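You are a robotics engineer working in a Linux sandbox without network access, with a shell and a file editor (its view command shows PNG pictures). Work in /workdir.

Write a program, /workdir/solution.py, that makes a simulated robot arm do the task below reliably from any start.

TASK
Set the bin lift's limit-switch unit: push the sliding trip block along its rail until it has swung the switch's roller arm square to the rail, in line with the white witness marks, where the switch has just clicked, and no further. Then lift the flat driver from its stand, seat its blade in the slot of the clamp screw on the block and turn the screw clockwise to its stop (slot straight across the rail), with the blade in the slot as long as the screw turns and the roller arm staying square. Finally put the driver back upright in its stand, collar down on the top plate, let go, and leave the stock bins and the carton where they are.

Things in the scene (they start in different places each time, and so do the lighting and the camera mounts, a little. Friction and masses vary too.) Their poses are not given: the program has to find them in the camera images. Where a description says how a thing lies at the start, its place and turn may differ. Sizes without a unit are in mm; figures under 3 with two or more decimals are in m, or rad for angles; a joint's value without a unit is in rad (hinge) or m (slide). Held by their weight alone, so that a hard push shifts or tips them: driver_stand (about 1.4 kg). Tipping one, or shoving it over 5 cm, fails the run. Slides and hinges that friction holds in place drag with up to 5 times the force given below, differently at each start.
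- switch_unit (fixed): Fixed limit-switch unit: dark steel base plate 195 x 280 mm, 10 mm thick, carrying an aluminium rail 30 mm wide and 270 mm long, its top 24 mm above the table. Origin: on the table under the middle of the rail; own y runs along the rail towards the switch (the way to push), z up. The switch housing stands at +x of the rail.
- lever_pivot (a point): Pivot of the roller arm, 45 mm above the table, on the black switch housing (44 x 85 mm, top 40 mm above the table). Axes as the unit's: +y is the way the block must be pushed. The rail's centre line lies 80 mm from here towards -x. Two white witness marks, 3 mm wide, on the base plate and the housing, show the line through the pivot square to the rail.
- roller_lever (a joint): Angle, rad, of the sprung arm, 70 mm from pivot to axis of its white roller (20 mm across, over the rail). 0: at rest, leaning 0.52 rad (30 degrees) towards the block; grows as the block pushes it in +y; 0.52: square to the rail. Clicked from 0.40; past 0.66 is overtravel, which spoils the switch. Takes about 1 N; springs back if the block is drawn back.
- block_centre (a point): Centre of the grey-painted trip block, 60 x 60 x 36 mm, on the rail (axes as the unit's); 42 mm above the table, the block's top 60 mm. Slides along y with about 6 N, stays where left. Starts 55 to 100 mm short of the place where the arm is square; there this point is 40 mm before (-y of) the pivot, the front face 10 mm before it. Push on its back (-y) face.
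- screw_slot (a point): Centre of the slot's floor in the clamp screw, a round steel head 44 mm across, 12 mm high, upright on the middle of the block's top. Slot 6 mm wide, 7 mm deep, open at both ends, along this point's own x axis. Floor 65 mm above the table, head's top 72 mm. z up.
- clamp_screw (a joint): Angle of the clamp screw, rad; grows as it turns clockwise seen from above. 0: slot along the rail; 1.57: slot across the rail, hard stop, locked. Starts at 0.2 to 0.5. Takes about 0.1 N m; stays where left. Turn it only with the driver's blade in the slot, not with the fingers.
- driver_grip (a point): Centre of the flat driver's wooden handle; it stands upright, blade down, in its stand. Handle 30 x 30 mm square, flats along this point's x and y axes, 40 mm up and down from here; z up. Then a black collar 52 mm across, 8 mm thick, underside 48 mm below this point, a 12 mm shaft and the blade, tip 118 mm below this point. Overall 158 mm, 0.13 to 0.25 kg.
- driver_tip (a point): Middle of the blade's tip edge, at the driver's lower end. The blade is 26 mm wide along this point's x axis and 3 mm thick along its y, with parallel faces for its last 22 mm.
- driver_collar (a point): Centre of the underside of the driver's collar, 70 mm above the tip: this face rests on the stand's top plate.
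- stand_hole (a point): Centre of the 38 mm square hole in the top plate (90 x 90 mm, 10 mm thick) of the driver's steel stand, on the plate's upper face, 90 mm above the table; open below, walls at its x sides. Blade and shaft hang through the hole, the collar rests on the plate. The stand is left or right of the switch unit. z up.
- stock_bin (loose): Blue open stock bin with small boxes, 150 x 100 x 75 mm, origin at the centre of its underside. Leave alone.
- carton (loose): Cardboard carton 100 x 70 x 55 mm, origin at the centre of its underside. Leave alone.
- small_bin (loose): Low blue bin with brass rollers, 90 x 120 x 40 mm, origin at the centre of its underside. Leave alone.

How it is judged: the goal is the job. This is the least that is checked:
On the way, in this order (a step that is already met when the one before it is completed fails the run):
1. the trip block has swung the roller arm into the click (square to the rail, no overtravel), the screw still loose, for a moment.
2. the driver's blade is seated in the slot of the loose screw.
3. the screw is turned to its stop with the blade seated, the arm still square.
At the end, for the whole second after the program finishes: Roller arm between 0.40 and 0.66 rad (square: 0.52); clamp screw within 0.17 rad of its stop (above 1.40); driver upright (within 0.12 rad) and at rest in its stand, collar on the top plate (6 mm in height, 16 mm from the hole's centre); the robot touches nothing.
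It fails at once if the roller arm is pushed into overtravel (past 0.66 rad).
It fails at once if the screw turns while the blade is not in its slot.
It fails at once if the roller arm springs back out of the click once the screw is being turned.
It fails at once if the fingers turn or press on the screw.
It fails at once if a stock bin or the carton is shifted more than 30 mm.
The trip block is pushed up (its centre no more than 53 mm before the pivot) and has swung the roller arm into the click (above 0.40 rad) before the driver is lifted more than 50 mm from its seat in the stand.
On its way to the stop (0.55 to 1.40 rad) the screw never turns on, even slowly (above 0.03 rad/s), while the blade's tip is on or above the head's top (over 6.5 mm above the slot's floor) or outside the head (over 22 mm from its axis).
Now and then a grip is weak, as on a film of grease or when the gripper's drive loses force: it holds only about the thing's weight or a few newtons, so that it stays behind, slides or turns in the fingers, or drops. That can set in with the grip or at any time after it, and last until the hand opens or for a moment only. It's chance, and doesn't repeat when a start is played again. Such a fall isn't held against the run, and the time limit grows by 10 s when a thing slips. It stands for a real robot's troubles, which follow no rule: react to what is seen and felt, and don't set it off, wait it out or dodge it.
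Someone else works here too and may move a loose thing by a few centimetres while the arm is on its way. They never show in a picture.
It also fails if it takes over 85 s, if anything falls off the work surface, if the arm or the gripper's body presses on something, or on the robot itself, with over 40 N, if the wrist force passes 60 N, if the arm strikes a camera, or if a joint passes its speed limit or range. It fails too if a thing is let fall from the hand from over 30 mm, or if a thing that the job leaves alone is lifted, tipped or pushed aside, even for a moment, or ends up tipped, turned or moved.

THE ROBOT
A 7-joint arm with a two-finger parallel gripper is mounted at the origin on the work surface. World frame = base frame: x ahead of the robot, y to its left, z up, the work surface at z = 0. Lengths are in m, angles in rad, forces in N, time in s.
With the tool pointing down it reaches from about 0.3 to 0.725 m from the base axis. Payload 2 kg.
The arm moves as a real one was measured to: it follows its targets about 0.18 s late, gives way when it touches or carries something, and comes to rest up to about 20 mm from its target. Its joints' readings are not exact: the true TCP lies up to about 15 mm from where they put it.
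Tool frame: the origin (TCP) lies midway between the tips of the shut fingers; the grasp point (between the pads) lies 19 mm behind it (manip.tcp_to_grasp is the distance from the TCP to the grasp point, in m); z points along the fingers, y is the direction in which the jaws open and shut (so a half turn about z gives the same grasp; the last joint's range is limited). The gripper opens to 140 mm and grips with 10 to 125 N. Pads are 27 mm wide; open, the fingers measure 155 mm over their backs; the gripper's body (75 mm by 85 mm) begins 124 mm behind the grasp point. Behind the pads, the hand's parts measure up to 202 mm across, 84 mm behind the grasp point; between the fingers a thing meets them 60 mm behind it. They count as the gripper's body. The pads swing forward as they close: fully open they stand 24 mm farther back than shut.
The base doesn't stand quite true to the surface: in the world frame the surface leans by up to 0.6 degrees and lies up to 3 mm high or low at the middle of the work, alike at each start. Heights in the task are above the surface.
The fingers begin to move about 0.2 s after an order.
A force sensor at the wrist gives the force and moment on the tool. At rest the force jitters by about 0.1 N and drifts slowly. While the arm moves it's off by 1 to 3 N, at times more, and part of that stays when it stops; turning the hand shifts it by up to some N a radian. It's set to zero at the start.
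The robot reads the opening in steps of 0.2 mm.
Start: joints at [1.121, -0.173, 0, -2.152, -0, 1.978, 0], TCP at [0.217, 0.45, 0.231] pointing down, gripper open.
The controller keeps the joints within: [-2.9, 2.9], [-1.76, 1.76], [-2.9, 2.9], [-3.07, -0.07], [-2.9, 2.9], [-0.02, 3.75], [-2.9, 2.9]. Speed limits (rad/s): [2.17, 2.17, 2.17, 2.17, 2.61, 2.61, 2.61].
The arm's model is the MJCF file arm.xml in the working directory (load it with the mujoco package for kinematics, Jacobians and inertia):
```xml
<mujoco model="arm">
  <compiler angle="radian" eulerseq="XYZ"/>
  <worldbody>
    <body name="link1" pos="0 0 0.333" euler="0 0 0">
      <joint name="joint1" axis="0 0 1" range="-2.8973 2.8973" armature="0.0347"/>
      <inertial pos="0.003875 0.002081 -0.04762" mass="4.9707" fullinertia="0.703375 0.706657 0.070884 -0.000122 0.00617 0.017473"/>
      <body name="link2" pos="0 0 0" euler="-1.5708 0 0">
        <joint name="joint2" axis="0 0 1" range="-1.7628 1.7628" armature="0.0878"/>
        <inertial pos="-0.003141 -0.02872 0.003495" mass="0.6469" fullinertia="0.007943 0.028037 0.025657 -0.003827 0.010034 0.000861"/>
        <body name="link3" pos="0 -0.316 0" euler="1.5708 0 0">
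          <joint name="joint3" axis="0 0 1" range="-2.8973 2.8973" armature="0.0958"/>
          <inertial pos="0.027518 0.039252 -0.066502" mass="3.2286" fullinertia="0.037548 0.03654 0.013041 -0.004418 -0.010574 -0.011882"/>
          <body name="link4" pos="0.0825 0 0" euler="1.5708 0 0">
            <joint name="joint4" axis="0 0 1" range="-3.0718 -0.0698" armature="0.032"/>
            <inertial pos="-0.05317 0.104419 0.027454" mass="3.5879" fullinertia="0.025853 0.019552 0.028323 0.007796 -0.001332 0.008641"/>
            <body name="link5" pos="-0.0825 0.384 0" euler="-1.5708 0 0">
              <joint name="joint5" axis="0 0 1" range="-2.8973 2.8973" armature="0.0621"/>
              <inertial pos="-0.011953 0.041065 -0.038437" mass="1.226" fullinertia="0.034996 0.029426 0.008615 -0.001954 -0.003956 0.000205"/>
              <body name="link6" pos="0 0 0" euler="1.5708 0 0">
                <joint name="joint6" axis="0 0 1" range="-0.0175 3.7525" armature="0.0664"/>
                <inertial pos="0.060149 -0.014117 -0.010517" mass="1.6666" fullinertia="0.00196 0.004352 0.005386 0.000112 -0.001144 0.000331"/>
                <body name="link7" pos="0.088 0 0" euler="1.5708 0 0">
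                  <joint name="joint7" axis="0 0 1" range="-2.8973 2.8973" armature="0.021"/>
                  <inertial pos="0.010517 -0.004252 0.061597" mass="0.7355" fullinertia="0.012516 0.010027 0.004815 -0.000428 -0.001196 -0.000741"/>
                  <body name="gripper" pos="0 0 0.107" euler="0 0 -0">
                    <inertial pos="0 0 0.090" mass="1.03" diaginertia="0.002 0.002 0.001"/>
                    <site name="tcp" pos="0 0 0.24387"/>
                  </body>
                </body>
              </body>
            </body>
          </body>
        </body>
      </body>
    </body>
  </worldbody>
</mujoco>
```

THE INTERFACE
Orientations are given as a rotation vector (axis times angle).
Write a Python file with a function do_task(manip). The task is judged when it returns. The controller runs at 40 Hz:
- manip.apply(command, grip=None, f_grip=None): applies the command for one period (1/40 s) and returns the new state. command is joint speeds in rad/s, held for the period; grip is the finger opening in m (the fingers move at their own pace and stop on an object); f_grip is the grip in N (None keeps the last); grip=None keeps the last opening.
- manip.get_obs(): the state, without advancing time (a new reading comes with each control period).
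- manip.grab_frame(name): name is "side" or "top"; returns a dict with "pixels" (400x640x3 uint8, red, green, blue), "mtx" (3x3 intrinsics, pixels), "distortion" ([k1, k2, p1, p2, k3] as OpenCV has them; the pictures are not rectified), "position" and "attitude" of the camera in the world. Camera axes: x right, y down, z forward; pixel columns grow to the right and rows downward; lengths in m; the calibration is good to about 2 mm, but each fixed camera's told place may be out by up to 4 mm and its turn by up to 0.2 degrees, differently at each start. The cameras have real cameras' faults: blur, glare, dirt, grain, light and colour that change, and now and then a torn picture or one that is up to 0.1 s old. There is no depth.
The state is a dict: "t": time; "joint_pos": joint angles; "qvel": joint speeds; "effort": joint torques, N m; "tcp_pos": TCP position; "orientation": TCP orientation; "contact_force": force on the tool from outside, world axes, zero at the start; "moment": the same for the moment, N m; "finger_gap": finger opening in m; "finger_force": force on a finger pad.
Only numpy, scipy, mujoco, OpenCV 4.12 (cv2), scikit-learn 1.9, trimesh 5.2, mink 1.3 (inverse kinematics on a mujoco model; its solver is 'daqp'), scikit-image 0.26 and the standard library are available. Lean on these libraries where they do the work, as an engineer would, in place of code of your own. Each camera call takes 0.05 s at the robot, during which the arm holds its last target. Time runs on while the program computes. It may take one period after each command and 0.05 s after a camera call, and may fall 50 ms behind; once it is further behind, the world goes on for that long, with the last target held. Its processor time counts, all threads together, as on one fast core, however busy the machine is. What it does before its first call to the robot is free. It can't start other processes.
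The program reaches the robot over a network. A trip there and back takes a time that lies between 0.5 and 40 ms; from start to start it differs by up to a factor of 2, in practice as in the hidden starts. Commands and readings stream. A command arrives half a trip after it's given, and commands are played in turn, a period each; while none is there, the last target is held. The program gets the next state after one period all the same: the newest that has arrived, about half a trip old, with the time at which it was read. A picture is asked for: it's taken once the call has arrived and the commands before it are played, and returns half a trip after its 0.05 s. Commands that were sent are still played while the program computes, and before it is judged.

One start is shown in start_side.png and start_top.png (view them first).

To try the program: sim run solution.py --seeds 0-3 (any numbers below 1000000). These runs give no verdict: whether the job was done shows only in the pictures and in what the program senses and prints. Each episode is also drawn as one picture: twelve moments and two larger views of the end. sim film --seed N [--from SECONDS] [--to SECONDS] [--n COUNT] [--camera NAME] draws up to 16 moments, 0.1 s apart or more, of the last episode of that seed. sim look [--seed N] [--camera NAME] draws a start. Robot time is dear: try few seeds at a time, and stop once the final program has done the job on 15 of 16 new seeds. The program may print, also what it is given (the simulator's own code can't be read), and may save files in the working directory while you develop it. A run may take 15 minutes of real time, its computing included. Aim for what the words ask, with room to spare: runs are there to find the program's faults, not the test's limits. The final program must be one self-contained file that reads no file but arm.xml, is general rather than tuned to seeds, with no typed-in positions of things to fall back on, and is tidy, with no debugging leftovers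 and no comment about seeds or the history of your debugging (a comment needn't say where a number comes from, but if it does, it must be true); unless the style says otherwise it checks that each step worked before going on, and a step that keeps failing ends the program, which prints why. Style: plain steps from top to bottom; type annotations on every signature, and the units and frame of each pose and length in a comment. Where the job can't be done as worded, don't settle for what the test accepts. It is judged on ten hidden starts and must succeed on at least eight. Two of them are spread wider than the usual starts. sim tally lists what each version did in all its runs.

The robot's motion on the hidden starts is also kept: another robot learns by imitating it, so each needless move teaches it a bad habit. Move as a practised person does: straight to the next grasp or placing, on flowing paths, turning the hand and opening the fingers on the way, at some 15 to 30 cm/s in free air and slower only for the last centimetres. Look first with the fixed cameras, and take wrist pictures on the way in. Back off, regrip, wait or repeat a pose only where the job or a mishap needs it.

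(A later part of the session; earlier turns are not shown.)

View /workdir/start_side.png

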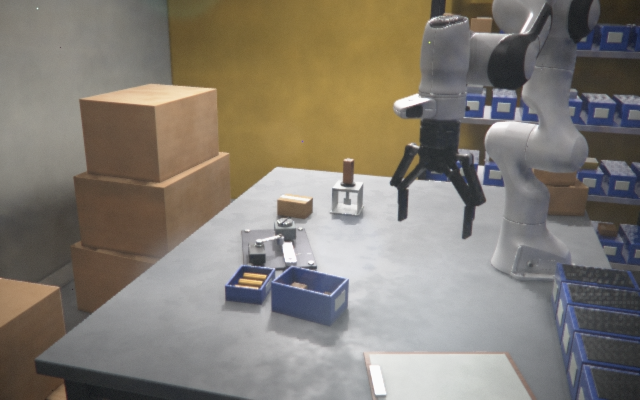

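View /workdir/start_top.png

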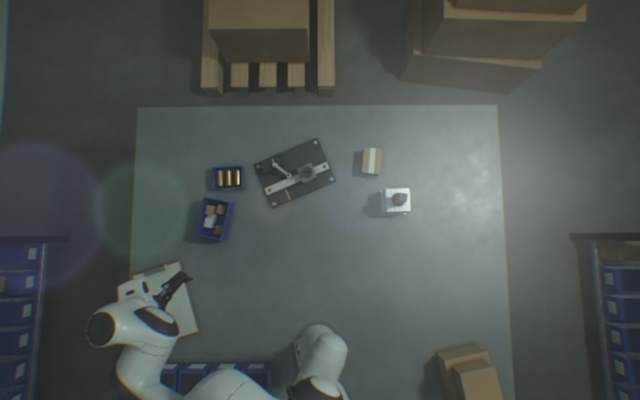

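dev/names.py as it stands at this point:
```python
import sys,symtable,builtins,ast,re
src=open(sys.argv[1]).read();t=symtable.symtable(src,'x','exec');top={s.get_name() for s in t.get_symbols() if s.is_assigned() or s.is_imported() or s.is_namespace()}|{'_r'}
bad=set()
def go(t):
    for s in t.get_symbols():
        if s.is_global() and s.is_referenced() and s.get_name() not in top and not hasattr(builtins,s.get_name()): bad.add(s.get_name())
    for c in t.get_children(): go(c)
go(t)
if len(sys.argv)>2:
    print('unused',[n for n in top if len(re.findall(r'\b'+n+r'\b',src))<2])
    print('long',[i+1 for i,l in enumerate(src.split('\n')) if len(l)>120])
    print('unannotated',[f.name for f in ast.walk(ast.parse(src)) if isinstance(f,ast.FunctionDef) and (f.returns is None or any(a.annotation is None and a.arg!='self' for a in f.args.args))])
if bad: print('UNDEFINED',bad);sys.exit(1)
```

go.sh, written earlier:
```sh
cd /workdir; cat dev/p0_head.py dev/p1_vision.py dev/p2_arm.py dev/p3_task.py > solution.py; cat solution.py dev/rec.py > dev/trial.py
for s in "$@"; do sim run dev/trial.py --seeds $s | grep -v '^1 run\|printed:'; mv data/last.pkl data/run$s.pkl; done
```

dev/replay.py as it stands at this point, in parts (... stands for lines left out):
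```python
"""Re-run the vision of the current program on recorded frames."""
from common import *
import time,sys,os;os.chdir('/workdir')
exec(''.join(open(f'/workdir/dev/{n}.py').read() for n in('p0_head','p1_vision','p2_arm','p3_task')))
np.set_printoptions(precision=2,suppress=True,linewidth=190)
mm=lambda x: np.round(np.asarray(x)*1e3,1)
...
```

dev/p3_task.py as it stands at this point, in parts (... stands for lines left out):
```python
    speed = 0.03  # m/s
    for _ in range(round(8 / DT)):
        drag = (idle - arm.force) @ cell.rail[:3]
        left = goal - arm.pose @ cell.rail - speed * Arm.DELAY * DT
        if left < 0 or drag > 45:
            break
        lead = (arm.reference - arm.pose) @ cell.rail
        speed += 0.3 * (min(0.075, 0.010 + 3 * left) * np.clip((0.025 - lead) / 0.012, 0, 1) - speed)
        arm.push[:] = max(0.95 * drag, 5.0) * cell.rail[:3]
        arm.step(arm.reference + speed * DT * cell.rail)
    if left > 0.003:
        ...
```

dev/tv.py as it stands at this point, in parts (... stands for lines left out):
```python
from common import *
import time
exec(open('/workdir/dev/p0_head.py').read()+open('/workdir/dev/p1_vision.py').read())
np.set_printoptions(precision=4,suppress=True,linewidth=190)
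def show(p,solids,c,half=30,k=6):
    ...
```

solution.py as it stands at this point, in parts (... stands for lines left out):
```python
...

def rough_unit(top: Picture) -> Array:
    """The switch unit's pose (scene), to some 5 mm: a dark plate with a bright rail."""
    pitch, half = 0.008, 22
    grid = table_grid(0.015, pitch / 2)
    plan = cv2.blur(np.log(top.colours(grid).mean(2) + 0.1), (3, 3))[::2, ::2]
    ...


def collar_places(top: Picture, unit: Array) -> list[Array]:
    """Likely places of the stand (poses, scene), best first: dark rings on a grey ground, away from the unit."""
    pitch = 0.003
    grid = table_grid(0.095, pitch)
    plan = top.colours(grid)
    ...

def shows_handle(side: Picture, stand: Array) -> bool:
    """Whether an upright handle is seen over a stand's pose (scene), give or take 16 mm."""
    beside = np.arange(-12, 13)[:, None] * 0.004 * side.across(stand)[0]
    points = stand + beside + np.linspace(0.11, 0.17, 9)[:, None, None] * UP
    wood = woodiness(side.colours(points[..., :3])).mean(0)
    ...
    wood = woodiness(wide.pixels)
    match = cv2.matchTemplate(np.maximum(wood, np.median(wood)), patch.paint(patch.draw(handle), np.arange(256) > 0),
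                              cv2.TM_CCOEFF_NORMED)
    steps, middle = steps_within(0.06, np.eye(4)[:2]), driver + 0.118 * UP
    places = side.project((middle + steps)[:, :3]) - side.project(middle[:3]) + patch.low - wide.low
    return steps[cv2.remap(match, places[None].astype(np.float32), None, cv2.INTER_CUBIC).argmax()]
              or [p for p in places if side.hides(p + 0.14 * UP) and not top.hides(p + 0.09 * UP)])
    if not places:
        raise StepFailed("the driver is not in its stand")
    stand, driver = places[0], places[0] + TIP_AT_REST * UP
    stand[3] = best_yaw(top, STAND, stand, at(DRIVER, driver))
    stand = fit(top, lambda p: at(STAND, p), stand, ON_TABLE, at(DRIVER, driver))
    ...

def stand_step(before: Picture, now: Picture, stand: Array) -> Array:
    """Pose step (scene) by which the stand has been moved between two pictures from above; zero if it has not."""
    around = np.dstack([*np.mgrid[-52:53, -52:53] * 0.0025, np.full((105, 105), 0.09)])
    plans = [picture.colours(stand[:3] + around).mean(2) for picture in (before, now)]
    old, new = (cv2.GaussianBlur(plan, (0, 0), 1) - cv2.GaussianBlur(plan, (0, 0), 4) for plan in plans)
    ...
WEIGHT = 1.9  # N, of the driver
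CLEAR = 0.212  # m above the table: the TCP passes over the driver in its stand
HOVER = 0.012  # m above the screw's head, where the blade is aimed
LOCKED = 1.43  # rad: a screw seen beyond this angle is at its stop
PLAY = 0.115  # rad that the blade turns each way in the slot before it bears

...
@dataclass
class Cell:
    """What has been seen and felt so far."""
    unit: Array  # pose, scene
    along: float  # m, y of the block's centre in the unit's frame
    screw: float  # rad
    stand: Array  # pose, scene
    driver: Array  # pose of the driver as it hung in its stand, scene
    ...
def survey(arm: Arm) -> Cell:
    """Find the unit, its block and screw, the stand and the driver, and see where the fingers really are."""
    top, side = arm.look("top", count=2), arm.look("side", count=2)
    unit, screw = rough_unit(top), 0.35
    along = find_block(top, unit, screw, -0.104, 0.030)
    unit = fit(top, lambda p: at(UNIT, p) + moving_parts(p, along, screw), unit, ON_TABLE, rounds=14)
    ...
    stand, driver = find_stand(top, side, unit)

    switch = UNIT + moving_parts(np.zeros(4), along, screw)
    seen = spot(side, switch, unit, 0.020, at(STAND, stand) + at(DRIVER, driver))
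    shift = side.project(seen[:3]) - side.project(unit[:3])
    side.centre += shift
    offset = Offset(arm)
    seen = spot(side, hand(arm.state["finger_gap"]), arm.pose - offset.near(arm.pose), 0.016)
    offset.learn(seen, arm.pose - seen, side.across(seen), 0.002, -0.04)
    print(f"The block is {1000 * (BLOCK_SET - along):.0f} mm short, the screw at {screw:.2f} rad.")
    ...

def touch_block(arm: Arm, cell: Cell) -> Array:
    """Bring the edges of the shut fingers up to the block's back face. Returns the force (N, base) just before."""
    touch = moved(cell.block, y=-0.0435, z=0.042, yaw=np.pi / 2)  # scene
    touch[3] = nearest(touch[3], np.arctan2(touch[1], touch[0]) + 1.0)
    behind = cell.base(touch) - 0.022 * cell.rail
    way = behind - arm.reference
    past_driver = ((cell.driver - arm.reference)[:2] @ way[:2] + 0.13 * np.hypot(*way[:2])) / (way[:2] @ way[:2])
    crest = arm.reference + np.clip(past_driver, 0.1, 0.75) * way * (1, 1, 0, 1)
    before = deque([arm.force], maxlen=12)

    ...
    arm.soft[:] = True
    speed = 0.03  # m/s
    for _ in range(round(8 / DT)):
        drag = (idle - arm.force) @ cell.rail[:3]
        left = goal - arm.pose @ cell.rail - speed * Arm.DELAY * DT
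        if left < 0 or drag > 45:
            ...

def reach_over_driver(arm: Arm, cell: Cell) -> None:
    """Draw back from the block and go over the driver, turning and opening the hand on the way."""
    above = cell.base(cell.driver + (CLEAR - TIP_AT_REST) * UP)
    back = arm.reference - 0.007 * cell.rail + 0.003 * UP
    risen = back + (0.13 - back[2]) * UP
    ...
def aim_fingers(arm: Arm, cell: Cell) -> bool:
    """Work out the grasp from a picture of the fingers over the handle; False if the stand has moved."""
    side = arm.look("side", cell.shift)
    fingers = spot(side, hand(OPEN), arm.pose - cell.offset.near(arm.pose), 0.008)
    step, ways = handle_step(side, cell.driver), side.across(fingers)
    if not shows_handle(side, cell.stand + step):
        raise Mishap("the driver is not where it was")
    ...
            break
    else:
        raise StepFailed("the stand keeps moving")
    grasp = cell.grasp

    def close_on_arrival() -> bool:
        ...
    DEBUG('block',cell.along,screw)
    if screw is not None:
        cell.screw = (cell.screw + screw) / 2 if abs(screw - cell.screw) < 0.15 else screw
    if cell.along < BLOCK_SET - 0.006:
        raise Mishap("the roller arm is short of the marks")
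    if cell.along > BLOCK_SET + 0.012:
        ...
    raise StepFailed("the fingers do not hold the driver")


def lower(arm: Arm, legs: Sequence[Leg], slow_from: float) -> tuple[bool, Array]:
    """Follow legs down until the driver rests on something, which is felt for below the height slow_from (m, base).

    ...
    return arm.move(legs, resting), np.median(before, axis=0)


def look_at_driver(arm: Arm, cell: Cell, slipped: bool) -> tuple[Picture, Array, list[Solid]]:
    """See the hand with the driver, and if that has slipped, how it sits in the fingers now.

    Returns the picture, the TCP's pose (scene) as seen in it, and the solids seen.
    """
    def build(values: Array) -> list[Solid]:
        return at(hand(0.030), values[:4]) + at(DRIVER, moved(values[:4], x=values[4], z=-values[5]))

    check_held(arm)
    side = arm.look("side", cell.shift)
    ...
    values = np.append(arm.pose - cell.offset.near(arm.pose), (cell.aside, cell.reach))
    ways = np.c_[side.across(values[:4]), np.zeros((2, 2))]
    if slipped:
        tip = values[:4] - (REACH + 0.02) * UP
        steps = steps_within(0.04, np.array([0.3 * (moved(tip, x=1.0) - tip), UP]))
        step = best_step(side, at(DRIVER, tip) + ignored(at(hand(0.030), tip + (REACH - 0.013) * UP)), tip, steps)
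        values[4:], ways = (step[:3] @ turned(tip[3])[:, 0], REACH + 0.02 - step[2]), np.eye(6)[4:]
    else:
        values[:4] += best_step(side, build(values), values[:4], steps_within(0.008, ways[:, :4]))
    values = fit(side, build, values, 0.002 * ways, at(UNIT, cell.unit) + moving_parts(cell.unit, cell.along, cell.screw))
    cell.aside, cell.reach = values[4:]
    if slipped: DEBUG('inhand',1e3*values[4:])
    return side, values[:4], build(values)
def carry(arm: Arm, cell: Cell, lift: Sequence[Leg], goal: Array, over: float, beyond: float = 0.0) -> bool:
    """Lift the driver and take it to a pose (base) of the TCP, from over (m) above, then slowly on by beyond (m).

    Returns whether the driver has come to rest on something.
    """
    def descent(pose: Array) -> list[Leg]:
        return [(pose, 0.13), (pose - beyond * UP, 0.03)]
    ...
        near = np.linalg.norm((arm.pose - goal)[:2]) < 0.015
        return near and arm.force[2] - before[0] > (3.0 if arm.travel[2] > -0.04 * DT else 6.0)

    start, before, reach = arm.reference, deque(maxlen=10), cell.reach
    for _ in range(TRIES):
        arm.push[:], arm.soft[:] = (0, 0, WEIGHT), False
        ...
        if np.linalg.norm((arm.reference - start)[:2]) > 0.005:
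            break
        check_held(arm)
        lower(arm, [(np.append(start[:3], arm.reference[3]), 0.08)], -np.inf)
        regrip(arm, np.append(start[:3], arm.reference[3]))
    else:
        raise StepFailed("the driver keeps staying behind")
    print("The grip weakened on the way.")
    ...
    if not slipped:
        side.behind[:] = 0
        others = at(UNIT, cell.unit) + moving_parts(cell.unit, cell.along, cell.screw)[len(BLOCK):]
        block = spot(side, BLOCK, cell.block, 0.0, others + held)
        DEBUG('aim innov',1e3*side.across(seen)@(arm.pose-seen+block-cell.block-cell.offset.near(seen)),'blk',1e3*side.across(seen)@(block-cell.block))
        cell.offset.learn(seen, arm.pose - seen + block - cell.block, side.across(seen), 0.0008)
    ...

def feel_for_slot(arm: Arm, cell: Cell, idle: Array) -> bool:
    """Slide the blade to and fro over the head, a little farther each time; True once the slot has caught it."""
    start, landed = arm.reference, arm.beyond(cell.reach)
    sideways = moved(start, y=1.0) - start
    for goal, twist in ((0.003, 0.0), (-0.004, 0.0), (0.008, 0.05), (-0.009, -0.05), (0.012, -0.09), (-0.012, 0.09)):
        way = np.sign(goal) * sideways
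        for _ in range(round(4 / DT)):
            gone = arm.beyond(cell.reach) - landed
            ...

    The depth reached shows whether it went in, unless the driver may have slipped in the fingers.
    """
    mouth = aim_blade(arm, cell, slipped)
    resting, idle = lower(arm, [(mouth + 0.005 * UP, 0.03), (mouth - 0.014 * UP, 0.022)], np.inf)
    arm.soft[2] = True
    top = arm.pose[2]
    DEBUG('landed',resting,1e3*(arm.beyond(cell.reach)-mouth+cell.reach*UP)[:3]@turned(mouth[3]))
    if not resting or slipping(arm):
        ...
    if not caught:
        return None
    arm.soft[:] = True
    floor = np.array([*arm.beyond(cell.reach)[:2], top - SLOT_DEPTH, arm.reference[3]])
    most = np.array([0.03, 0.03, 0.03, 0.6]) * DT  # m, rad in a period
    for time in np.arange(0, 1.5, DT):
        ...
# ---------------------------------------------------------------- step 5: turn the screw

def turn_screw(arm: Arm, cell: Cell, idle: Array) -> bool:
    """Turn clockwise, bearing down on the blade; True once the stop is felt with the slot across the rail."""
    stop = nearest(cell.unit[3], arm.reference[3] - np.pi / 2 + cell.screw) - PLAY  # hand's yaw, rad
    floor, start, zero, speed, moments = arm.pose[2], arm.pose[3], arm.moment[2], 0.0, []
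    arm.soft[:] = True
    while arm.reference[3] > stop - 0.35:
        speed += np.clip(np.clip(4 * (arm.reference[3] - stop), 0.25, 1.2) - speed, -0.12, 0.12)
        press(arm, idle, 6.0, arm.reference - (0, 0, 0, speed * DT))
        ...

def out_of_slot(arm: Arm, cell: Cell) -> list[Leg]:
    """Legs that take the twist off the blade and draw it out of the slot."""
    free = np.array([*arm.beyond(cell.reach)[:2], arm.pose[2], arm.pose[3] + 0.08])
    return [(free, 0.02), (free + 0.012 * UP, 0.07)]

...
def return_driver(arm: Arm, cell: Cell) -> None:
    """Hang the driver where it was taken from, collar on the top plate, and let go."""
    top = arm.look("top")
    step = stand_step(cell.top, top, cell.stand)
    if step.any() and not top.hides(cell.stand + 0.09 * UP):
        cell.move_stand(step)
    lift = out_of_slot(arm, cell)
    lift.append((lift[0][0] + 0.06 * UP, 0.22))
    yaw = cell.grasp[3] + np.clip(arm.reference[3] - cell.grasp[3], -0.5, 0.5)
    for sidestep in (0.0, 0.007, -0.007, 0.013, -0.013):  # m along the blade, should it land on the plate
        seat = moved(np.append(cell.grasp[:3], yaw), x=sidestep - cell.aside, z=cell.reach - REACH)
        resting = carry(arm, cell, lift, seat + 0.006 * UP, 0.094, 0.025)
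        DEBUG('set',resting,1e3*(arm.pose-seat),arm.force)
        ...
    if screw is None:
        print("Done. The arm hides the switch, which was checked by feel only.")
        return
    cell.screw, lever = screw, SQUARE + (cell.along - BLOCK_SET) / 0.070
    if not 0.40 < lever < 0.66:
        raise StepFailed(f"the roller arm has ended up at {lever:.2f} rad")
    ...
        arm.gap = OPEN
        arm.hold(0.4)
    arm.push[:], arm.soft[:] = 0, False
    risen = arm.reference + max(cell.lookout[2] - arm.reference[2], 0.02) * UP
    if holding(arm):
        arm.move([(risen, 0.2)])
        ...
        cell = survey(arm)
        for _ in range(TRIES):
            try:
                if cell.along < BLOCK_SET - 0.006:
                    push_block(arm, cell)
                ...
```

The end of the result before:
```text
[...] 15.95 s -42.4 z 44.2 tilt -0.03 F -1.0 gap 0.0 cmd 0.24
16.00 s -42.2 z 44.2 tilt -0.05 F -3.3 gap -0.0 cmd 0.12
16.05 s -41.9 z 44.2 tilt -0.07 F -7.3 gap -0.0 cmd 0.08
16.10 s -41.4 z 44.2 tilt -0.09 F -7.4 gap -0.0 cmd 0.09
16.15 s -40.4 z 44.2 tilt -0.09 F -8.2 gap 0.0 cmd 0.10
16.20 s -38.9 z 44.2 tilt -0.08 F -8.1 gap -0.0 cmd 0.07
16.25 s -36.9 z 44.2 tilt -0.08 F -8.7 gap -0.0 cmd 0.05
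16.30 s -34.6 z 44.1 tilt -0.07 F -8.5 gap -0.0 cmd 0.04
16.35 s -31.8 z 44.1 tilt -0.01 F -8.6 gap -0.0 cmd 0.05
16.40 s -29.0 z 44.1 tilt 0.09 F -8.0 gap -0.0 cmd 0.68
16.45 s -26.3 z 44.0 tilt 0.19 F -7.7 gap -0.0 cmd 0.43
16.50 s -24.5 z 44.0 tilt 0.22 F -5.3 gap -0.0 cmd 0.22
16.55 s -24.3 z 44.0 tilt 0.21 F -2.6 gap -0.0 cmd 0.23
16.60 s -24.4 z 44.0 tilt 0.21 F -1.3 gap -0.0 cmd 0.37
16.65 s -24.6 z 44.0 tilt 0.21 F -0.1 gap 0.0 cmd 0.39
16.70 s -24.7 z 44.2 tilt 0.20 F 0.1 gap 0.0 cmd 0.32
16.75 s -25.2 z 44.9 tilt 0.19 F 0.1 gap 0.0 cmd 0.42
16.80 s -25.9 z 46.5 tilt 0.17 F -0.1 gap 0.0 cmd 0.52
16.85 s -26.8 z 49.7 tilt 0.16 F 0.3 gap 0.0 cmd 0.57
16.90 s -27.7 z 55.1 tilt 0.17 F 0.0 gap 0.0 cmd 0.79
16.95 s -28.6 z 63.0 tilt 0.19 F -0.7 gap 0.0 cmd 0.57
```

```bash
cd /workdir && cat dev/local.py
```

```text
import os;os.chdir('/workdir')
exec(open('dev/p0_head.py').read()+open('dev/p2_arm.py').read())
np.set_printoptions(precision=2,suppress=True,linewidth=190)
class Sim:
    def __init__(s,lag=3.7,seed=0):
        r=np.random.default_rng(seed)
        s.m=m=mujoco.MjModel.from_xml_path('arm.xml');m.opt.timestep=.001;m.opt.noslip_iterations=5;m.opt.gravity[:]=0
        m.dof_frictionloss[:]=Arm.FRICTION*r.uniform(.9,1.12,7);s.bias=Arm.BIAS+r.normal(size=7)*[.12,.15,.08,.1,.02,.04,.02]
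        s.d=mujoco.MjData(m);s.d.qpos[:]=[1.121,-.1695,0,-2.152,0,1.978,0];s.T=[s.d.qpos.copy()]*10;s.lag=lag;mujoco.mj_forward(m,s.d);s.log=[]
    def get_obs(s):
        d=s.d;return dict(t=d.time,joint_pos=d.qpos.copy(),qvel=d.qvel.copy(),tcp_pos=d.site_xpos[0].copy(),orientation=Rotation.from_matrix(d.site_xmat[0].reshape(3,3)).as_rotvec(),contact_force=np.zeros(3),moment=np.zeros(3))
    def apply(s,c,grip=None,f_grip=None):
        s.T.append(s.T[-1]+c*DT);d=s.d;J=np.zeros((6,7));s.log.append(c)
        for i in range(25):
            x=len(s.T)-2+(i+1)/25-s.lag;k=int(x);e=s.T[k]+(x-k)*(s.T[k+1]-s.T[k])-d.qpos
            mujoco.mj_jacBody(s.m,d,J[:3],J[3:],8)
            d.qfrc_applied[:]=Arm.JOINT_STIFFNESS@e-Arm.JOINT_DAMPING@d.qvel+J.T@(Arm.FLANGE_STIFFNESS@(J@e)-Arm.FLANGE_DAMPING@(J@d.qvel))-s.bias
            mujoco.mj_step(s.m,d)
        return s.get_obs()
for KI,KP,LAM,V0,CF in [(2,0,4,.01,.8),(2,.3,4,.01,.8),(3,.5,4,.01,.8),(2,.3,4,.02,.9),(2,.3,2,.01,.9),(2,.3,4,.005,.8),(2,.3,2,.005,.7),(1,.3,4,.01,.9),(3,.3,1,.005,.9),(1.5,.5,1,.008,.9)]:
  R=[]
  for seed,lag in enumerate((3.2,3.7,4.2)):
    s=Sim(lag,seed);a=Arm(s);H=[]
    def rec(): H.append((a.point(.09)-a.place+[0,0,.09])*1e3);return False
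    a.move([(np.array([.5,0,.22,1.2]),.3),(np.array([.5,0,.18,1.2]),.15),(np.array([.5,0,.165,1.2]),.025)]);a.hold(2,rec);H1=np.linalg.norm(np.array(H)[:,:2],axis=1);H=[]
    a.move([(np.array([.503,0.002,.165,1.2]),.008)]);a.hold(1,rec);H2=np.linalg.norm(H,axis=1)
    R.append([H1[0],H1[8],H1[20],H1[40:].max(),H2[5],H2[20:].max(),np.std(s.log[-20:],0).max()])
  print((KI,KP,LAM,V0,CF),*np.array(R))
```

```bash
cd /workdir && cat > dev/local2.py <<'E'
"""My own replica of the arm with a sliding block, to try the push at high drag."""
import os;os.chdir('/workdir')
exec(''.join(open(f'/workdir/dev/{n}.py').read() for n in('p0_head','p1_vision','p2_arm','p3_task')))
np.set_printoptions(precision=1,suppress=True,linewidth=190)
class Sim:
    def __init__(s,lag,seed,drag,rail,face):
        r=s.r=np.random.default_rng(seed);s.drag,s.rail,s.b,s.v,s.F,s.peak=drag,rail,face,0.,0.,0
        s.m=m=mujoco.MjModel.from_xml_path('arm.xml');m.opt.timestep=.001;m.opt.noslip_iterations=5;m.opt.gravity[:]=0
        m.dof_frictionloss[:]=Arm.FRICTION*r.uniform(.9,1.12,7);s.bias=Arm.BIAS+r.normal(size=7)*[.12,.15,.08,.1,.02,.04,.02]
        s.d=mujoco.MjData(m);s.d.qpos[:]=[1.121,-.1695,0,-2.152,0,1.978,0];s.T=[s.d.qpos.copy()]*10;s.lag=lag;mujoco.mj_forward(m,s.d)
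    def get_obs(s):
        d=s.d;return dict(t=d.time,joint_pos=d.qpos.copy(),qvel=d.qvel.copy()+s.r.normal(size=7)*.003,tcp_pos=d.site_xpos[0].copy(),orientation=Rotation.from_matrix(d.site_xmat[0].reshape(3,3)).as_rotvec(),contact_force=-s.F*s.rail+s.r.normal(size=3)*.2,moment=np.zeros(3),finger_gap=0)
    def apply(s,c,grip=None,f_grip=None):
        s.T.append(s.T[-1]+c*DT);d=s.d;J=np.zeros((6,7));Jt=np.zeros((3,7))
        for i in range(25):
            x=len(s.T)-2+(i+1)/25-s.lag;k=int(x);e=s.T[k]+(x-k)*(s.T[k+1]-s.T[k])-d.qpos
            mujoco.mj_jacBody(s.m,d,J[:3],J[3:],8);mujoco.mj_jacSite(s.m,d,Jt,None,0)
            pen=d.site_xpos[0]@s.rail-s.b
            s.F=max(0,3e4*pen+100*((Jt@d.qvel)@s.rail-s.v)) if pen>0 and d.site_xpos[0][2]<.06 else 0;s.peak=max(s.peak,s.F)
            s.v=max(0,s.v+(s.F-s.drag)/.5*.001);s.b+=s.v*.001
            d.qfrc_applied[:]=Arm.JOINT_STIFFNESS@e-Arm.JOINT_DAMPING@d.qvel+J.T@(Arm.FLANGE_STIFFNESS@(J@e)-Arm.FLANGE_DAMPING@(J@d.qvel))-s.bias-Jt.T@s.rail*s.F
            mujoco.mj_step(s.m,d)
        return s.get_obs()
for drag in(7,15,30):
  for dist in(.008,.013,.055,.1):
    R=[]
    for seed,(lag,unit) in enumerate(((3.2,[.5,0,0,-.7]),(3.7,[.62,0,0,0]),(4.2,[.55,.1,0,.4]))):
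        unit=np.array(unit,float);rail=turned(unit[3])[:,1];face=unit[:3]@rail+BLOCK_SET-dist-.0435-.004
        s=Sim(lag,seed,drag,rail,face);a=Arm(s);st=np.array([.45,.35,.02,0]);c=Cell(unit,BLOCK_SET-dist,.3,st,st,st,a.reference,0,0,0,Offset(a))
        try: push_block(a,c);t=s.d.time;reach_over_driver(a,c)
        except Mishap as m: print(m)
        R.append([1e3*(s.b-face-dist),s.peak,t])
    print(drag,dist,*np.array(R))
E
python dev/local2.py
python - <<'E'
s=open('/workdir/dev/p3_task.py').read()
a=s.index('        left = goal - arm.pose @ cell.rail');b=s.index('        arm.push[:] = max(0.95')
s=s[:a]+'''        left = goal - arm.pose @ cell.rail - speed * Arm.DELAY * DT
        if left < 0 or drag > 45:
            break
        lead, ahead = (arm.reference - arm.pose) @ cell.rail, max(goal - arm.reference @ cell.rail, 0.0)
        speed += 0.3 * (min(0.09, 0.008 + 3 * min(ahead, left)) * np.clip((0.025 - lead) / 0.012, 0, 1) - speed)
'''+s[b:]
open('/workdir/dev/p3_task.py','w').write(s)
E
echo; python dev/local2.py
```

```text
7 0.008 [3.  7.2 3.8] [4.7 7.7 4.4] [4.1 7.9 4.1]
7 0.013 [2.7 7.3 3.9] [4.3 7.8 4.4] [4.  7.8 4.1]
7 0.055 [0.1 7.6 4.5] [0.5 7.8 5.3] [0.3 7.7 4.9]
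7 0.1 [0.3 7.7 5.3] [-0.1  7.6  5.9] [-0.   7.6  5.6]
15 0.008 [ 3.7 15.2  4.1] [ 6.8 15.2  4.7] [ 6.7 15.2  4.3]
15 0.013 [ 4.4 15.3  4. ] [ 6.8 15.3  4.6] [ 7.7 15.2  4.3]
15 0.055 [-0.6 15.3  4.7] [ 0.4 15.3  5.5] [ 0.3 15.3  5.1]
15 0.1 [-0.3 15.4  5.4] [-0.5 15.3  6.1] [-0.3 15.3  5.7]
30 0.008 [ 4.6 30.3  4.4] [ 7.  30.3  5.1] [ 7.7 30.2  4.7]
30 0.013 [ 3.8 30.3  4.3] [ 6.8 30.3  5. ] [ 7.4 30.2  4.7]
30 0.055 [-0.8 30.3  5. ] [ 0.1 30.3  5.8] [-0.1 30.3  5.5]
30 0.1 [-1.  30.3  5.7] [-1.1 30.3  6.5] [-1.  30.3  6.1]

7 0.008 [0.9 7.2 4. ] [1.9 7.7 4.5] [1.6 7.9 4.2]
7 0.013 [0.9 7.2 4. ] [1.1 7.8 4.6] [0.7 7.8 4.3]
7 0.055 [0.3 7.7 4.5] [0.1 7.8 5.4] [0.3 7.7 5. ]
7 0.1 [0.2 7.8 5.2] [-0.1  7.7  6. ] [0.  7.7 5.6]
15 0.008 [ 1.3 15.1  4.3] [ 2.7 15.1  4.9] [ 2.7 15.1  4.6]
15 0.013 [ 1.6 15.2  4.3] [ 2.1 15.2  4.9] [ 1.9 15.2  4.5]
15 0.055 [-0.4 15.3  4.8] [ 0.1 15.4  5.6] [ 0.4 15.3  5.2]
15 0.1 [-0.2 15.4  5.4] [-0.3 15.3  6.1] [-0.1 15.3  5.7]
30 0.008 [ 2.2 30.2  4.8] [ 3.3 30.2  5.6] [ 3.2 30.2  5.2]
30 0.013 [ 1.2 30.2  4.7] [ 2.  30.2  5.5] [ 1.9 30.2  5.1]
30 0.055 [-0.6 30.3  5.2] [-0.7 30.3  6.1] [-0.3 30.3  5.7]
30 0.1 [-0.8 30.3  5.8] [-0.6 30.3  6.7] [-0.5 30.3  6.3]
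```

```bash
cd /workdir && cp dev/p3_task.py dev/p3_debug.py && python - <<'E'
import re
s=open('dev/p3_task.py').read()
s=''.join(l for l in s.splitlines(True) if 'DEBUG(' not in l)
def rep(a,b):
    global s
    assert s.count(a)==1,(a,s.count(a))
    s=s.replace(a,b)
def note(a,c):
    global s
    L=s.split('\n');I=[i for i,l in enumerate(L) if a in l];assert len(I)==1,(a,I)
    L[I[0]]+='  # '+c;s='\n'.join(L)
rep('''LOCKED = 1.43''','''SHORT = BLOCK_SET - 0.006  # m, unit's y: a block seen before this has to be pushed on
LOCKED = 1.43''')
s=s.replace('cell.along < BLOCK_SET - 0.006','cell.along < SHORT')
note('unit, screw = rough_unit(top), 0.35','pose, scene; rad, the middle of its starting range')
note('seen = spot(side, switch','pose, scene')
note('seen = spot(side, hand(arm.state','pose, scene')
rep('yaw=np.pi / 2)  # scene','yaw=np.pi / 2)  # pose of the TCP, scene')
note('behind = cell.base(touch)','pose, base')
note('way = behind - arm.reference','pose step, base')
note('crest = arm.reference + np.clip(past','pose, base: level until here')
note('lead, ahead = (arm','m')
note('drag = (idle','N')
note('left = goal - arm.pose','m')
note('above = cell.base(cell.driver','this and the next three: poses, base')
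note('fingers = spot(','pose, scene')
note('step, ways = handle_step','pose steps, scene')
note('    grasp = cell.grasp','pose, base')
rep('''    def build(values: Array) -> list[Solid]:
''','''    def build(values: Array) -> list[Solid]:
        """values: the TCP's pose (scene), then the driver's aside and reach (m, tool)."""
''')
note('tip = values[:4] -','pose, scene')
rep('''    values = fit(side, build, values, 0.002 * ways, at(UNIT, cell.unit) + moving_parts(cell.unit, cell.along, cell.screw))
''','''    switch = at(UNIT, cell.unit) + moving_parts(cell.unit, cell.along, cell.screw)
    values = fit(side, build, values, 0.002 * ways, switch)
''')
# lower() without the height switch
a=s.index('def lower(');b=s.index('def look_at_driver')
s=s[:a]+'''def lower(arm: Arm, legs: Sequence[Leg], newtons: float) -> tuple[bool, Array]:
    """Follow legs down until the driver rests on something, as shown by a rise in force.

    Returns whether it does, and the force (N, base) just before.
    """
    before = deque([arm.force], maxlen=10)

    def resting() -> bool:
        before.append(arm.force)
        return arm.force[2] - before[0][2] > newtons

    return arm.move(legs, resting), np.median(before, axis=0)


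'''+s[b:]
rep("0.022)], np.inf)","0.022)], 2.0)")
rep('''        lower(arm, [(np.append(start[:3], arm.reference[3]), 0.08)], -np.inf)
        regrip(arm, np.append(start[:3], arm.reference[3]))
''','''        back = np.append(start[:3], arm.reference[3])  # pose, base
        lower(arm, [(back, 0.08)], 6.0)
        regrip(arm, back)
''')
rep('''    Returns whether the driver has come to rest on something.
''','''    Returns whether the driver has come to rest on something. If the grip weakens while lifting, the driver
    is set down again and regripped; if it weakens later, the hand goes on gently and sees how far it has slid.
''')
note('start, before, reach = arm.reference','pose, base; N; m, tool')
note('block = spot(side, BLOCK','pose, scene')
note('start, landed = arm.reference','poses of the TCP and of the tip, base')
note('sideways = moved(start','pose step of 1 m across the blade, base')
rep('''    for goal, twist in ((0.003, 0.0), (-0.004, 0.0), (0.008, 0.05), (-0.009, -0.05), (0.012, -0.09), (-0.012, 0.09)):
''','''    strokes = (0.003, 0.0), (-0.004, 0.0), (0.008, 0.05), (-0.009, -0.05), (0.012, -0.09), (-0.012, 0.09)  # m, rad
    for goal, twist in strokes:
''')
note('mouth = aim_blade(','pose, base')
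note('    top = arm.pose[2]','m, base')
note('floor = np.array([*arm.beyond','pose, base')
rep('''    floor, start, zero, speed, moments = arm.pose[2], arm.pose[3], arm.moment[2], 0.0, []
''','''    floor, start = arm.pose[2:]  # m, rad; base
    zero, moments, speed = arm.moment[2], [], 0.0  # N m about z; rad/s
''')
rep("# hand's yaw, rad","# hand's yaw, rad, base")
note('free = np.array([*arm.beyond','pose, base')
note('step = stand_step(','pose step, scene')
note('yaw = cell.grasp[3] + np.clip','rad, base')
note('seat = moved(np.append','pose, base')
note('risen = arm.reference + max(cell.lookout','pose, base')
note('cell.screw, lever = screw','rad')
rep('''    """Turn clockwise, bearing down on the blade; True once the stop is felt with the slot across the rail."""
''','''    """Turn clockwise, bearing down on the blade; True once the stop is felt with the slot across the rail.

    False if the blade turns freely, climbs out of the slot or jams early.
    """
''')
open('dev/p3_task.py','w').write(s)
s=open('dev/p1_vision.py').read()
note('pitch, half = 0.008, 22','m; cells')
note('    pitch = 0.003','m')
note('beside = np.arange(-12, 13)','pose steps, scene')
note('steps, middle = steps_within','scene')
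note('stand, driver = places[0]','poses, scene')
note('around = np.dstack([*np.mgrid[-52','m from the stand, scene')
open('dev/p1_vision.py','w').write(s)
E
bash dev/go.sh; python dev/names.py solution.py all; wc -l solution.py; grep -n -i 'debug\|seed' solution.py; sed -n '/step 2: push/,$p' solution.py
```

```text
unused ['_r', 'do_task', 'annotations']
long []
unannotated []
1213 solution.py
# ---------------------------------------------------------------- step 2: push the block

def touch_block(arm: Arm, cell: Cell) -> Array:
    """Bring the edges of the shut fingers up to the block's back face. Returns the force (N, base) just before."""
    touch = moved(cell.block, y=-0.0435, z=0.042, yaw=np.pi / 2)  # pose of the TCP, scene
    touch[3] = nearest(touch[3], np.arctan2(touch[1], touch[0]) + 1.0)
    behind = cell.base(touch) - 0.022 * cell.rail  # pose, base
    way = behind - arm.reference  # pose step, base
    past_driver = ((cell.driver - arm.reference)[:2] @ way[:2] + 0.13 * np.hypot(*way[:2])) / (way[:2] @ way[:2])
    crest = arm.reference + np.clip(past_driver, 0.1, 0.75) * way * (1, 1, 0, 1)  # pose, base: level until here
    before = deque([arm.force], maxlen=12)

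    def touched() -> bool:
        before.append(arm.force)
        return arm.pose[2] < behind[2] + 0.01 and (before[0] - arm.state["contact_force"]) @ cell.rail[:3] > 3.2

    arm.gap = 0.0
    if not arm.move([(crest, FAST), (behind + 0.07 * UP, FAST), (behind, 0.16), (behind + 0.05 * cell.rail, 0.03)],
                    touched):
        raise Mishap("the fingers did not meet the block")
    cell.offset.learn(touch, arm.pose - touch, cell.rail[None], 0.0008, -0.01)
    return np.median(before, axis=0)


def push_block(arm: Arm, cell: Cell) -> None:
    """Push the block along its rail by the distance that was seen to be missing."""
    idle = touch_block(arm, cell)
    goal = arm.pose @ cell.rail + BLOCK_SET - cell.along  # m along the rail, base
    arm.soft[:] = True
    speed = 0.03  # m/s
    for _ in range(round(8 / DT)):
        drag = (idle - arm.force) @ cell.rail[:3]  # N
        left = goal - arm.pose @ cell.rail - speed * Arm.DELAY * DT  # m
        if left < 0 or drag > 45:
            break
        lead, ahead = (arm.reference - arm.pose) @ cell.rail, max(goal - arm.reference @ cell.rail, 0.0)  # m
        speed += 0.3 * (min(0.09, 0.008 + 3 * min(ahead, left)) * np.clip((0.025 - lead) / 0.012, 0, 1) - speed)
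        arm.push[:] = max(0.95 * drag, 5.0) * cell.rail[:3]
        arm.step(arm.reference + speed * DT * cell.rail)
    if left > 0.003:
        arm.give_way()
        raise Mishap("the block did not slide all the way")
    arm.push[:] = 0
    cell.along = BLOCK_SET


# ---------------------------------------------------------------- step 3: take the driver

def slipping(arm: Arm) -> bool:
    """Whether the fingers have lost their firm hold on the handle's flats."""
    return arm.state["finger_force"] < 0.6 * SQUEEZE or not 0.026 < arm.state["finger_gap"] < 0.033


def holding(arm: Arm) -> bool:
    """Whether the fingers are shut on something, however weakly."""
    return arm.gap == 0 and arm.state["finger_gap"] > 0.022


def check_held(arm: Arm) -> None:
    """Raise Mishap if the driver is gone from the hand."""
    if not holding(arm):
        raise Mishap("the driver slipped out of the fingers")


def close_on_handle(arm: Arm) -> bool:
    """Shut the fingers; True once they hold the handle firmly."""
    arm.gap, arm.squeeze = 0.0, SQUEEZE
    return arm.hold(1.0, lambda: not slipping(arm)) and not arm.hold(0.05, lambda: slipping(arm))


def reach_over_driver(arm: Arm, cell: Cell) -> None:
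    """Draw back from the block and go over the driver, turning and opening the hand on the way."""
    above = cell.base(cell.driver + (CLEAR - TIP_AT_REST) * UP)  # this and the next three: poses, base
    back = arm.reference - 0.007 * cell.rail + 0.003 * UP
    risen = back + (0.13 - back[2]) * UP
    crest = (back + above) / 2
    crest[2] = above[2] + 0.005

    def open_when_clear() -> bool:
        if arm.pose[2] > 0.065:
            arm.gap, arm.soft[:] = OPEN, False
        return False

    away = [(back, 0.05), (risen, FAST), (crest, FAST)] if back[2] < 0.13 else []
    arm.move([*away, (above, FAST)], open_when_clear)


def aim_fingers(arm: Arm, cell: Cell) -> bool:
    """Work out the grasp from a picture of the fingers over the handle; False if the stand has moved."""
    side = arm.look("side", cell.shift)
    fingers = spot(side, hand(OPEN), arm.pose - cell.offset.near(arm.pose), 0.008)  # pose, scene
    step, ways = handle_step(side, cell.driver), side.across(fingers)  # pose steps, scene
    if not shows_handle(side, cell.stand + step):
        raise Mishap("the driver is not where it was")
    if np.linalg.norm(ways @ step) > 0.010:
        cell.move_stand(step)
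        return False
    driver = fit(side, lambda p: at(DRIVER, p), cell.driver, np.vstack([0.002 * ways, (0, 0, 0, 0.15)]),
                 at(STAND, cell.stand) + ignored(at(hand(OPEN), fingers)))
    cell.offset.learn(fingers, arm.pose - fingers + driver - cell.driver, ways, 0.0012, -0.025)
    cell.driver[3] = nearest((cell.driver[3] + 2 * driver[3]) / 3, arm.reference[3])
    cell.grasp, cell.reach, cell.aside = cell.base(cell.driver + REACH * UP + 0.025 * UP, -0.025), REACH, 0.0
    return True


def take_driver(arm: Arm, cell: Cell) -> None:
    """Grip the handle across the blade's thickness, which puts the blade midway between the jaws.

    While the fingers close, the top camera checks the roller arm.
    """
    for _ in range(TRIES):
        reach_over_driver(arm, cell)
        if aim_fingers(arm, cell):
            break
    else:
        raise StepFailed("the stand keeps moving")
    grasp = cell.grasp  # pose, base

    def close_on_arrival() -> bool:
        if arm.reference[2] < grasp[2] + 0.002:
            arm.gap, arm.squeeze = 0.0, SQUEEZE
        return False

    arm.move([(grasp + 0.07 * UP, 0.18), (grasp, 0.18)], close_on_arrival)
    screw = check_switch(arm, cell)
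    if screw is not None:
        cell.screw = (cell.screw + screw) / 2 if abs(screw - cell.screw) < 0.15 else screw
    if cell.along < SHORT:
        raise Mishap("the roller arm is short of the marks")
    if cell.along > BLOCK_SET + 0.012:
        raise StepFailed("the roller arm is past the marks")
    if not close_on_handle(arm):
        regrip(arm, grasp)


def regrip(arm: Arm, pose: Array) -> None:
    """With the driver resting on something, ease the fingers open and close them again at a pose (base)."""
    print("The grip is weak: gripping again.")
    for opening in (0.038, 0.044, 0.052):
        check_held(arm)
        arm.gap, arm.push[:] = opening, 0
        arm.hold(1.0, lambda: arm.state["finger_gap"] > opening - 0.001)
        arm.move([(pose, 0.1)])
        if close_on_handle(arm):
            return
    raise StepFailed("the fingers do not hold the driver")


def lower(arm: Arm, legs: Sequence[Leg], newtons: float) -> tuple[bool, Array]:
    """Follow legs down until the driver rests on something, as shown by a rise in force.

    Returns whether it does, and the force (N, base) just before.
    """
    before = deque([arm.force], maxlen=10)

    def resting() -> bool:
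        before.append(arm.force)
        return arm.force[2] - before[0][2] > newtons

    return arm.move(legs, resting), np.median(before, axis=0)


def look_at_driver(arm: Arm, cell: Cell, slipped: bool) -> tuple[Picture, Array, list[Solid]]:
    """See the hand with the driver, and if that has slipped, how it sits in the fingers now.

    Returns the picture, the TCP's pose (scene) as seen in it, and the solids seen.
    """
    def build(values: Array) -> list[Solid]:
        """values: the TCP's pose (scene), then the driver's aside and reach (m, tool)."""
        return at(hand(0.030), values[:4]) + at(DRIVER, moved(values[:4], x=values[4], z=-values[5]))

    check_held(arm)
    side = arm.look("side", cell.shift)
    side.set_behind(cell.side)
    values = np.append(arm.pose - cell.offset.near(arm.pose), (cell.aside, cell.reach))
    ways = np.c_[side.across(values[:4]), np.zeros((2, 2))]
    if slipped:
        tip = values[:4] - (REACH + 0.02) * UP  # pose, scene
        steps = steps_within(0.04, np.array([0.3 * (moved(tip, x=1.0) - tip), UP]))
        step = best_step(side, at(DRIVER, tip) + ignored(at(hand(0.030), tip + (REACH - 0.013) * UP)), tip, steps)
        values[4:], ways = (step[:3] @ turned(tip[3])[:, 0], REACH + 0.02 - step[2]), np.eye(6)[4:]
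    else:
        values[:4] += best_step(side, build(values), values[:4], steps_within(0.008, ways[:, :4]))
    switch = at(UNIT, cell.unit) + moving_parts(cell.unit, cell.along, cell.screw)
    values = fit(side, build, values, 0.002 * ways, switch)
    cell.aside, cell.reach = values[4:]
    return side, values[:4], build(values)


def carry(arm: Arm, cell: Cell, lift: Sequence[Leg], goal: Array, over: float, beyond: float = 0.0) -> bool:
    """Lift the driver and take it to a pose (base) of the TCP, from over (m) above, then slowly on by beyond (m).

    Returns whether the driver has come to rest on something. If the grip weakens while lifting, the driver
    is set down again and regripped; if it weakens later, the hand goes on gently and sees how far it has slid.
    """
    def descent(pose: Array) -> list[Leg]:
        return [(pose, 0.13), (pose - beyond * UP, 0.03)]

    def resting() -> bool:
        before.append(arm.force[2])
        near = np.linalg.norm((arm.pose - goal)[:2]) < 0.015
        return near and arm.force[2] - before[0] > (3.0 if arm.travel[2] > -0.04 * DT else 6.0)

    start, before, reach = arm.reference, deque(maxlen=10), cell.reach  # pose, base; N; m, tool
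    for _ in range(TRIES):
        arm.push[:], arm.soft[:] = (0, 0, WEIGHT), False
        if not arm.move([*lift, (goal + over * UP, FAST), *descent(goal)], lambda: resting() or slipping(arm)):
            return False
        if not slipping(arm):
            return True
        arm.squeeze = 125.0
        arm.brake()
        if np.linalg.norm((arm.reference - start)[:2]) > 0.005:
            break
        check_held(arm)
        back = np.append(start[:3], arm.reference[3])  # pose, base
        lower(arm, [(back, 0.08)], 6.0)
        regrip(arm, back)
    else:
        raise StepFailed("the driver keeps staying behind")
    print("The grip weakened on the way.")
    if np.linalg.norm((arm.reference - goal)[:2]) > 0.005:
        arm.move([(goal + (over + 0.04) * UP, 0.2)], lambda: not holding(arm))
        arm.brake()
        look_at_driver(arm, cell, slipped=True)
    return arm.move(descent(goal + (cell.reach - reach) * UP), resting)


# ---------------------------------------------------------------- step 4: seat the blade

def press(arm: Arm, idle: Array, newtons: float, pose: Array) -> Array:
    """One period towards a pose (base), bearing down on the driver. Returns the force (N, base) beyond idle."""
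    arm.push[2] = np.clip(arm.push[2] + 3 * DT * (arm.force[2] - idle[2] - newtons), -8, 4)
    arm.step(pose)
    return arm.force - idle


def aim_blade(arm: Arm, cell: Cell, slipped: bool) -> Array:
    """The TCP's pose (base) with the blade's tip in the slot's mouth, from a picture of the driver over the block."""
    side, seen, held = look_at_driver(arm, cell, slipped)
    if not slipped:
        side.behind[:] = 0
        others = at(UNIT, cell.unit) + moving_parts(cell.unit, cell.along, cell.screw)[len(BLOCK):]
        block = spot(side, BLOCK, cell.block, 0.0, others + held)  # pose, scene
        cell.offset.learn(seen, arm.pose - seen + block - cell.block, side.across(seen), 0.0008)
    return cell.mouth()


def feel_for_slot(arm: Arm, cell: Cell, idle: Array) -> bool:
    """Slide the blade to and fro over the head, a little farther each time; True once the slot has caught it."""
    start, landed = arm.reference, arm.beyond(cell.reach)  # poses of the TCP and of the tip, base
    sideways = moved(start, y=1.0) - start  # pose step of 1 m across the blade, base
    strokes = (0.003, 0.0), (-0.004, 0.0), (0.008, 0.05), (-0.009, -0.05), (0.012, -0.09), (-0.012, 0.09)  # m, rad
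    for goal, twist in strokes:
        way = np.sign(goal) * sideways
        for _ in range(round(4 / DT)):
            gone = arm.beyond(cell.reach) - landed
            if gone @ way > abs(goal) - 0.001:
                break
            turn = np.clip(start[3] + twist - arm.reference[3], -0.3 * DT, 0.3 * DT)
            arm.push[:2] = 0.9 * way[:2]
            force = press(arm, idle, 4.0, arm.reference + 0.009 * DT * way + (0, 0, 0, turn))
            if slipping(arm):
                return False
            if gone[2] < -0.0012 or force @ way[:3] < -3.0:
                return True
    return False


def seat_blade(arm: Arm, cell: Cell, slipped: bool) -> Array | None:
    """Lower the blade into the slot. Returns the force (N, base) with the driver hanging free, or None on a miss.

    The depth reached shows whether it went in, unless the driver may have slipped in the fingers.
    """
    mouth = aim_blade(arm, cell, slipped)  # pose, base
    resting, idle = lower(arm, [(mouth + 0.005 * UP, 0.03), (mouth - 0.014 * UP, 0.022)], 2.0)
    arm.soft[2] = True
    top = arm.pose[2]  # m, base
    if not resting or slipping(arm):
        return None
    if not slipped and top < mouth[2] - SLOT_DEPTH / 2:
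        return idle
    caught = feel_for_slot(arm, cell, idle)
    arm.push[:2] = 0
    if not caught:
        return None
    arm.soft[:] = True
    floor = np.array([*arm.beyond(cell.reach)[:2], top - SLOT_DEPTH, arm.reference[3]])  # pose, base
    most = np.array([0.03, 0.03, 0.03, 0.6]) * DT  # m, rad in a period
    for time in np.arange(0, 1.5, DT):
        wiggle = 0.08 * np.sin(max(time - 0.5, 0) * 2 * np.pi)
        press(arm, idle, 5.0, arm.reference + np.clip(0.2 * (floor + (0, 0, 0, wiggle) - arm.reference), -most, most))
        if arm.pose[2] < top - 0.8 * SLOT_DEPTH or slipping(arm):
            break
    return None if slipping(arm) else idle


# ---------------------------------------------------------------- step 5: turn the screw

def turn_screw(arm: Arm, cell: Cell, idle: Array) -> bool:
    """Turn clockwise, bearing down on the blade; True once the stop is felt with the slot across the rail.

    False if the blade turns freely, climbs out of the slot or jams early.
    """
    stop = nearest(cell.unit[3], arm.reference[3] - np.pi / 2 + cell.screw) - PLAY  # hand's yaw, rad, base
    floor, start = arm.pose[2:]  # m, rad; base
    zero, moments, speed = arm.moment[2], [], 0.0  # N m about z; rad/s
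    arm.soft[:] = True
    while arm.reference[3] > stop - 0.35:
        speed += np.clip(np.clip(4 * (arm.reference[3] - stop), 0.25, 1.2) - speed, -0.12, 0.12)
        press(arm, idle, 6.0, arm.reference - (0, 0, 0, speed * DT))
        moments.append(arm.moment[2] - zero)
        left = arm.pose[3] - stop
        if moments[-1] > 0.07:
            cell.screw = max(cell.screw, min(np.pi / 2 - left, 1.39))
        if slipping(arm):
            arm.brake()
            twist = max(arm.state["finger_gap"] - 0.030, 0.0) / 0.027  # rad, of the handle between the pads
            regrip(arm, np.array([*arm.beyond(cell.reach)[:2], floor, arm.pose[3] + twist + PLAY / 2]))
            speed = 0.0
        elif arm.pose[3] < start - 0.5 and max(moments) < 0.04:
            return False
        elif arm.pose[2] > floor + 0.003 or moments[-1] > min(np.median(moments) + 0.35 + 0.6 * (left > 0.2), 0.95):
            return left < 0.15 and arm.pose[2] < floor + 0.003
    return False


def out_of_slot(arm: Arm, cell: Cell) -> list[Leg]:
    """Legs that take the twist off the blade and draw it out of the slot."""
    free = np.array([*arm.beyond(cell.reach)[:2], arm.pose[2], arm.pose[3] + 0.08])  # pose, base
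    return [(free, 0.02), (free + 0.012 * UP, 0.07)]


def lock_screw(arm: Arm, cell: Cell) -> None:
    """Carry the driver to the screw, seat its blade and turn the screw to its stop."""
    lift = [(arm.reference + max(CLEAR - arm.reference[2], 0.0) * UP, 0.22)]
    resting = carry(arm, cell, lift, cell.mouth() + HOVER * UP, 0.035)
    for _ in range(TRIES):
        if resting and slipping(arm):
            regrip(arm, np.array([*arm.pose[:2], cell.mouth()[2] - cell.reach + REACH, arm.reference[3]]))
        if resting:
            arm.push[:], arm.soft[:] = (0, 0, WEIGHT), False
            arm.move([*out_of_slot(arm, cell), (arm.pose + 0.018 * UP, 0.07)])
        idle, resting = seat_blade(arm, cell, slipped=resting or arm.squeeze > SQUEEZE), True
        if idle is not None and turn_screw(arm, cell, idle):
            cell.screw = np.pi / 2
            print("The screw is at its stop.")
            return
    raise StepFailed("the screw could not be turned to its stop")


# ---------------------------------------------------------------- step 6: put the driver back

def let_go(arm: Arm) -> None:
    """Stop bearing down, open the fingers and lift the hand clear of the handle."""
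    def opened() -> bool:
        return arm.state["finger_gap"] > 0.040

    arm.gap, arm.push[:] = OPEN, 0
    if not (arm.move([(arm.pose, 0.03)], opened) or arm.hold(1.0, opened)):
        raise StepFailed("the fingers do not open")
    arm.move([(arm.reference + (CLEAR - arm.reference[2]) * UP, 0.25)])


def return_driver(arm: Arm, cell: Cell) -> None:
    """Hang the driver where it was taken from, collar on the top plate, and let go."""
    top = arm.look("top")
    step = stand_step(cell.top, top, cell.stand)  # pose step, scene
    if step.any() and not top.hides(cell.stand + 0.09 * UP):
        cell.move_stand(step)
    lift = out_of_slot(arm, cell)
    lift.append((lift[0][0] + 0.06 * UP, 0.22))
    yaw = cell.grasp[3] + np.clip(arm.reference[3] - cell.grasp[3], -0.5, 0.5)  # rad, base
    for sidestep in (0.0, 0.007, -0.007, 0.013, -0.013):  # m along the blade, should it land on the plate
        seat = moved(np.append(cell.grasp[:3], yaw), x=sidestep - cell.aside, z=cell.reach - REACH)  # pose, base
        resting = carry(arm, cell, lift, seat + 0.006 * UP, 0.094, 0.025)
        check_held(arm)
        if arm.pose[2] - cell.reach < cell.grasp[2] - REACH + 0.04:
            break
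        arm.give_way()
        lift = [(arm.reference + 0.015 * UP, 0.1)]
    else:
        raise StepFailed("the blade does not go through the stand's hole")
    let_go(arm)


# ---------------------------------------------------------------- step 7: check the work

def inspect(arm: Arm, cell: Cell) -> None:
    """Check that the driver is in its stand and, unless the arm hides them, the roller arm and the screw."""
    if not shows_handle(arm.look("side", cell.shift), cell.stand):
        raise Mishap("the driver is not to be seen in its stand")
    screw = check_switch(arm, cell)
    if screw is None:
        print("Done. The arm hides the switch, which was checked by feel only.")
        return
    cell.screw, lever = screw, SQUARE + (cell.along - BLOCK_SET) / 0.070  # rad
    if not 0.40 < lever < 0.66:
        raise StepFailed(f"the roller arm has ended up at {lever:.2f} rad")
    if screw < LOCKED:
        raise Mishap("the slot is not across the rail")
    print(f"Done. The roller arm is at {lever:.2f} rad, the screw at {screw:.2f} rad.")


def stand_back(arm: Arm, cell: Cell) -> None:
    """After a mishap, lift the hand; unless it carries the driver, clear the cameras' view and look again."""
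    if np.linalg.norm((arm.pose - cell.grasp)[:3]) < 0.02:
        arm.gap = OPEN
        arm.hold(0.4)
    arm.push[:], arm.soft[:] = 0, False
    risen = arm.reference + max(cell.lookout[2] - arm.reference[2], 0.02) * UP  # pose, base
    if holding(arm):
        arm.move([(risen, 0.2)])
        return
    arm.move([(risen, 0.2), (cell.lookout, FAST)])
    cell.top, cell.side = arm.look("top"), arm.look("side", cell.shift)
    cell.along = find_block(cell.top, cell.unit, cell.screw, -0.104, 0.040)
    cell.screw = find_slot(cell.top, cell.block)
    cell.stand, cell.driver = find_stand(cell.top, cell.side, cell.unit)


def do_task(manip: Any) -> None:
    """Do the job. After a mishap, carry on from the first step that is not done."""
    arm = Arm(manip)
    try:
        cell = survey(arm)
        for _ in range(TRIES):
            try:
                if cell.along < SHORT:
                    push_block(arm, cell)
                if cell.screw < LOCKED and not holding(arm):
                    take_driver(arm, cell)
                if cell.screw < LOCKED:
                    lock_screw(arm, cell)
                if holding(arm):
                    return_driver(arm, cell)
                inspect(arm, cell)
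                return
            except Mishap as mishap:
                print(f"Mishap: {mishap}.")
                stand_back(arm, cell)
        raise StepFailed("there were too many mishaps")
    except (StepFailed, Mishap) as failure:
        print(f"Stopped: {failure}.")
```

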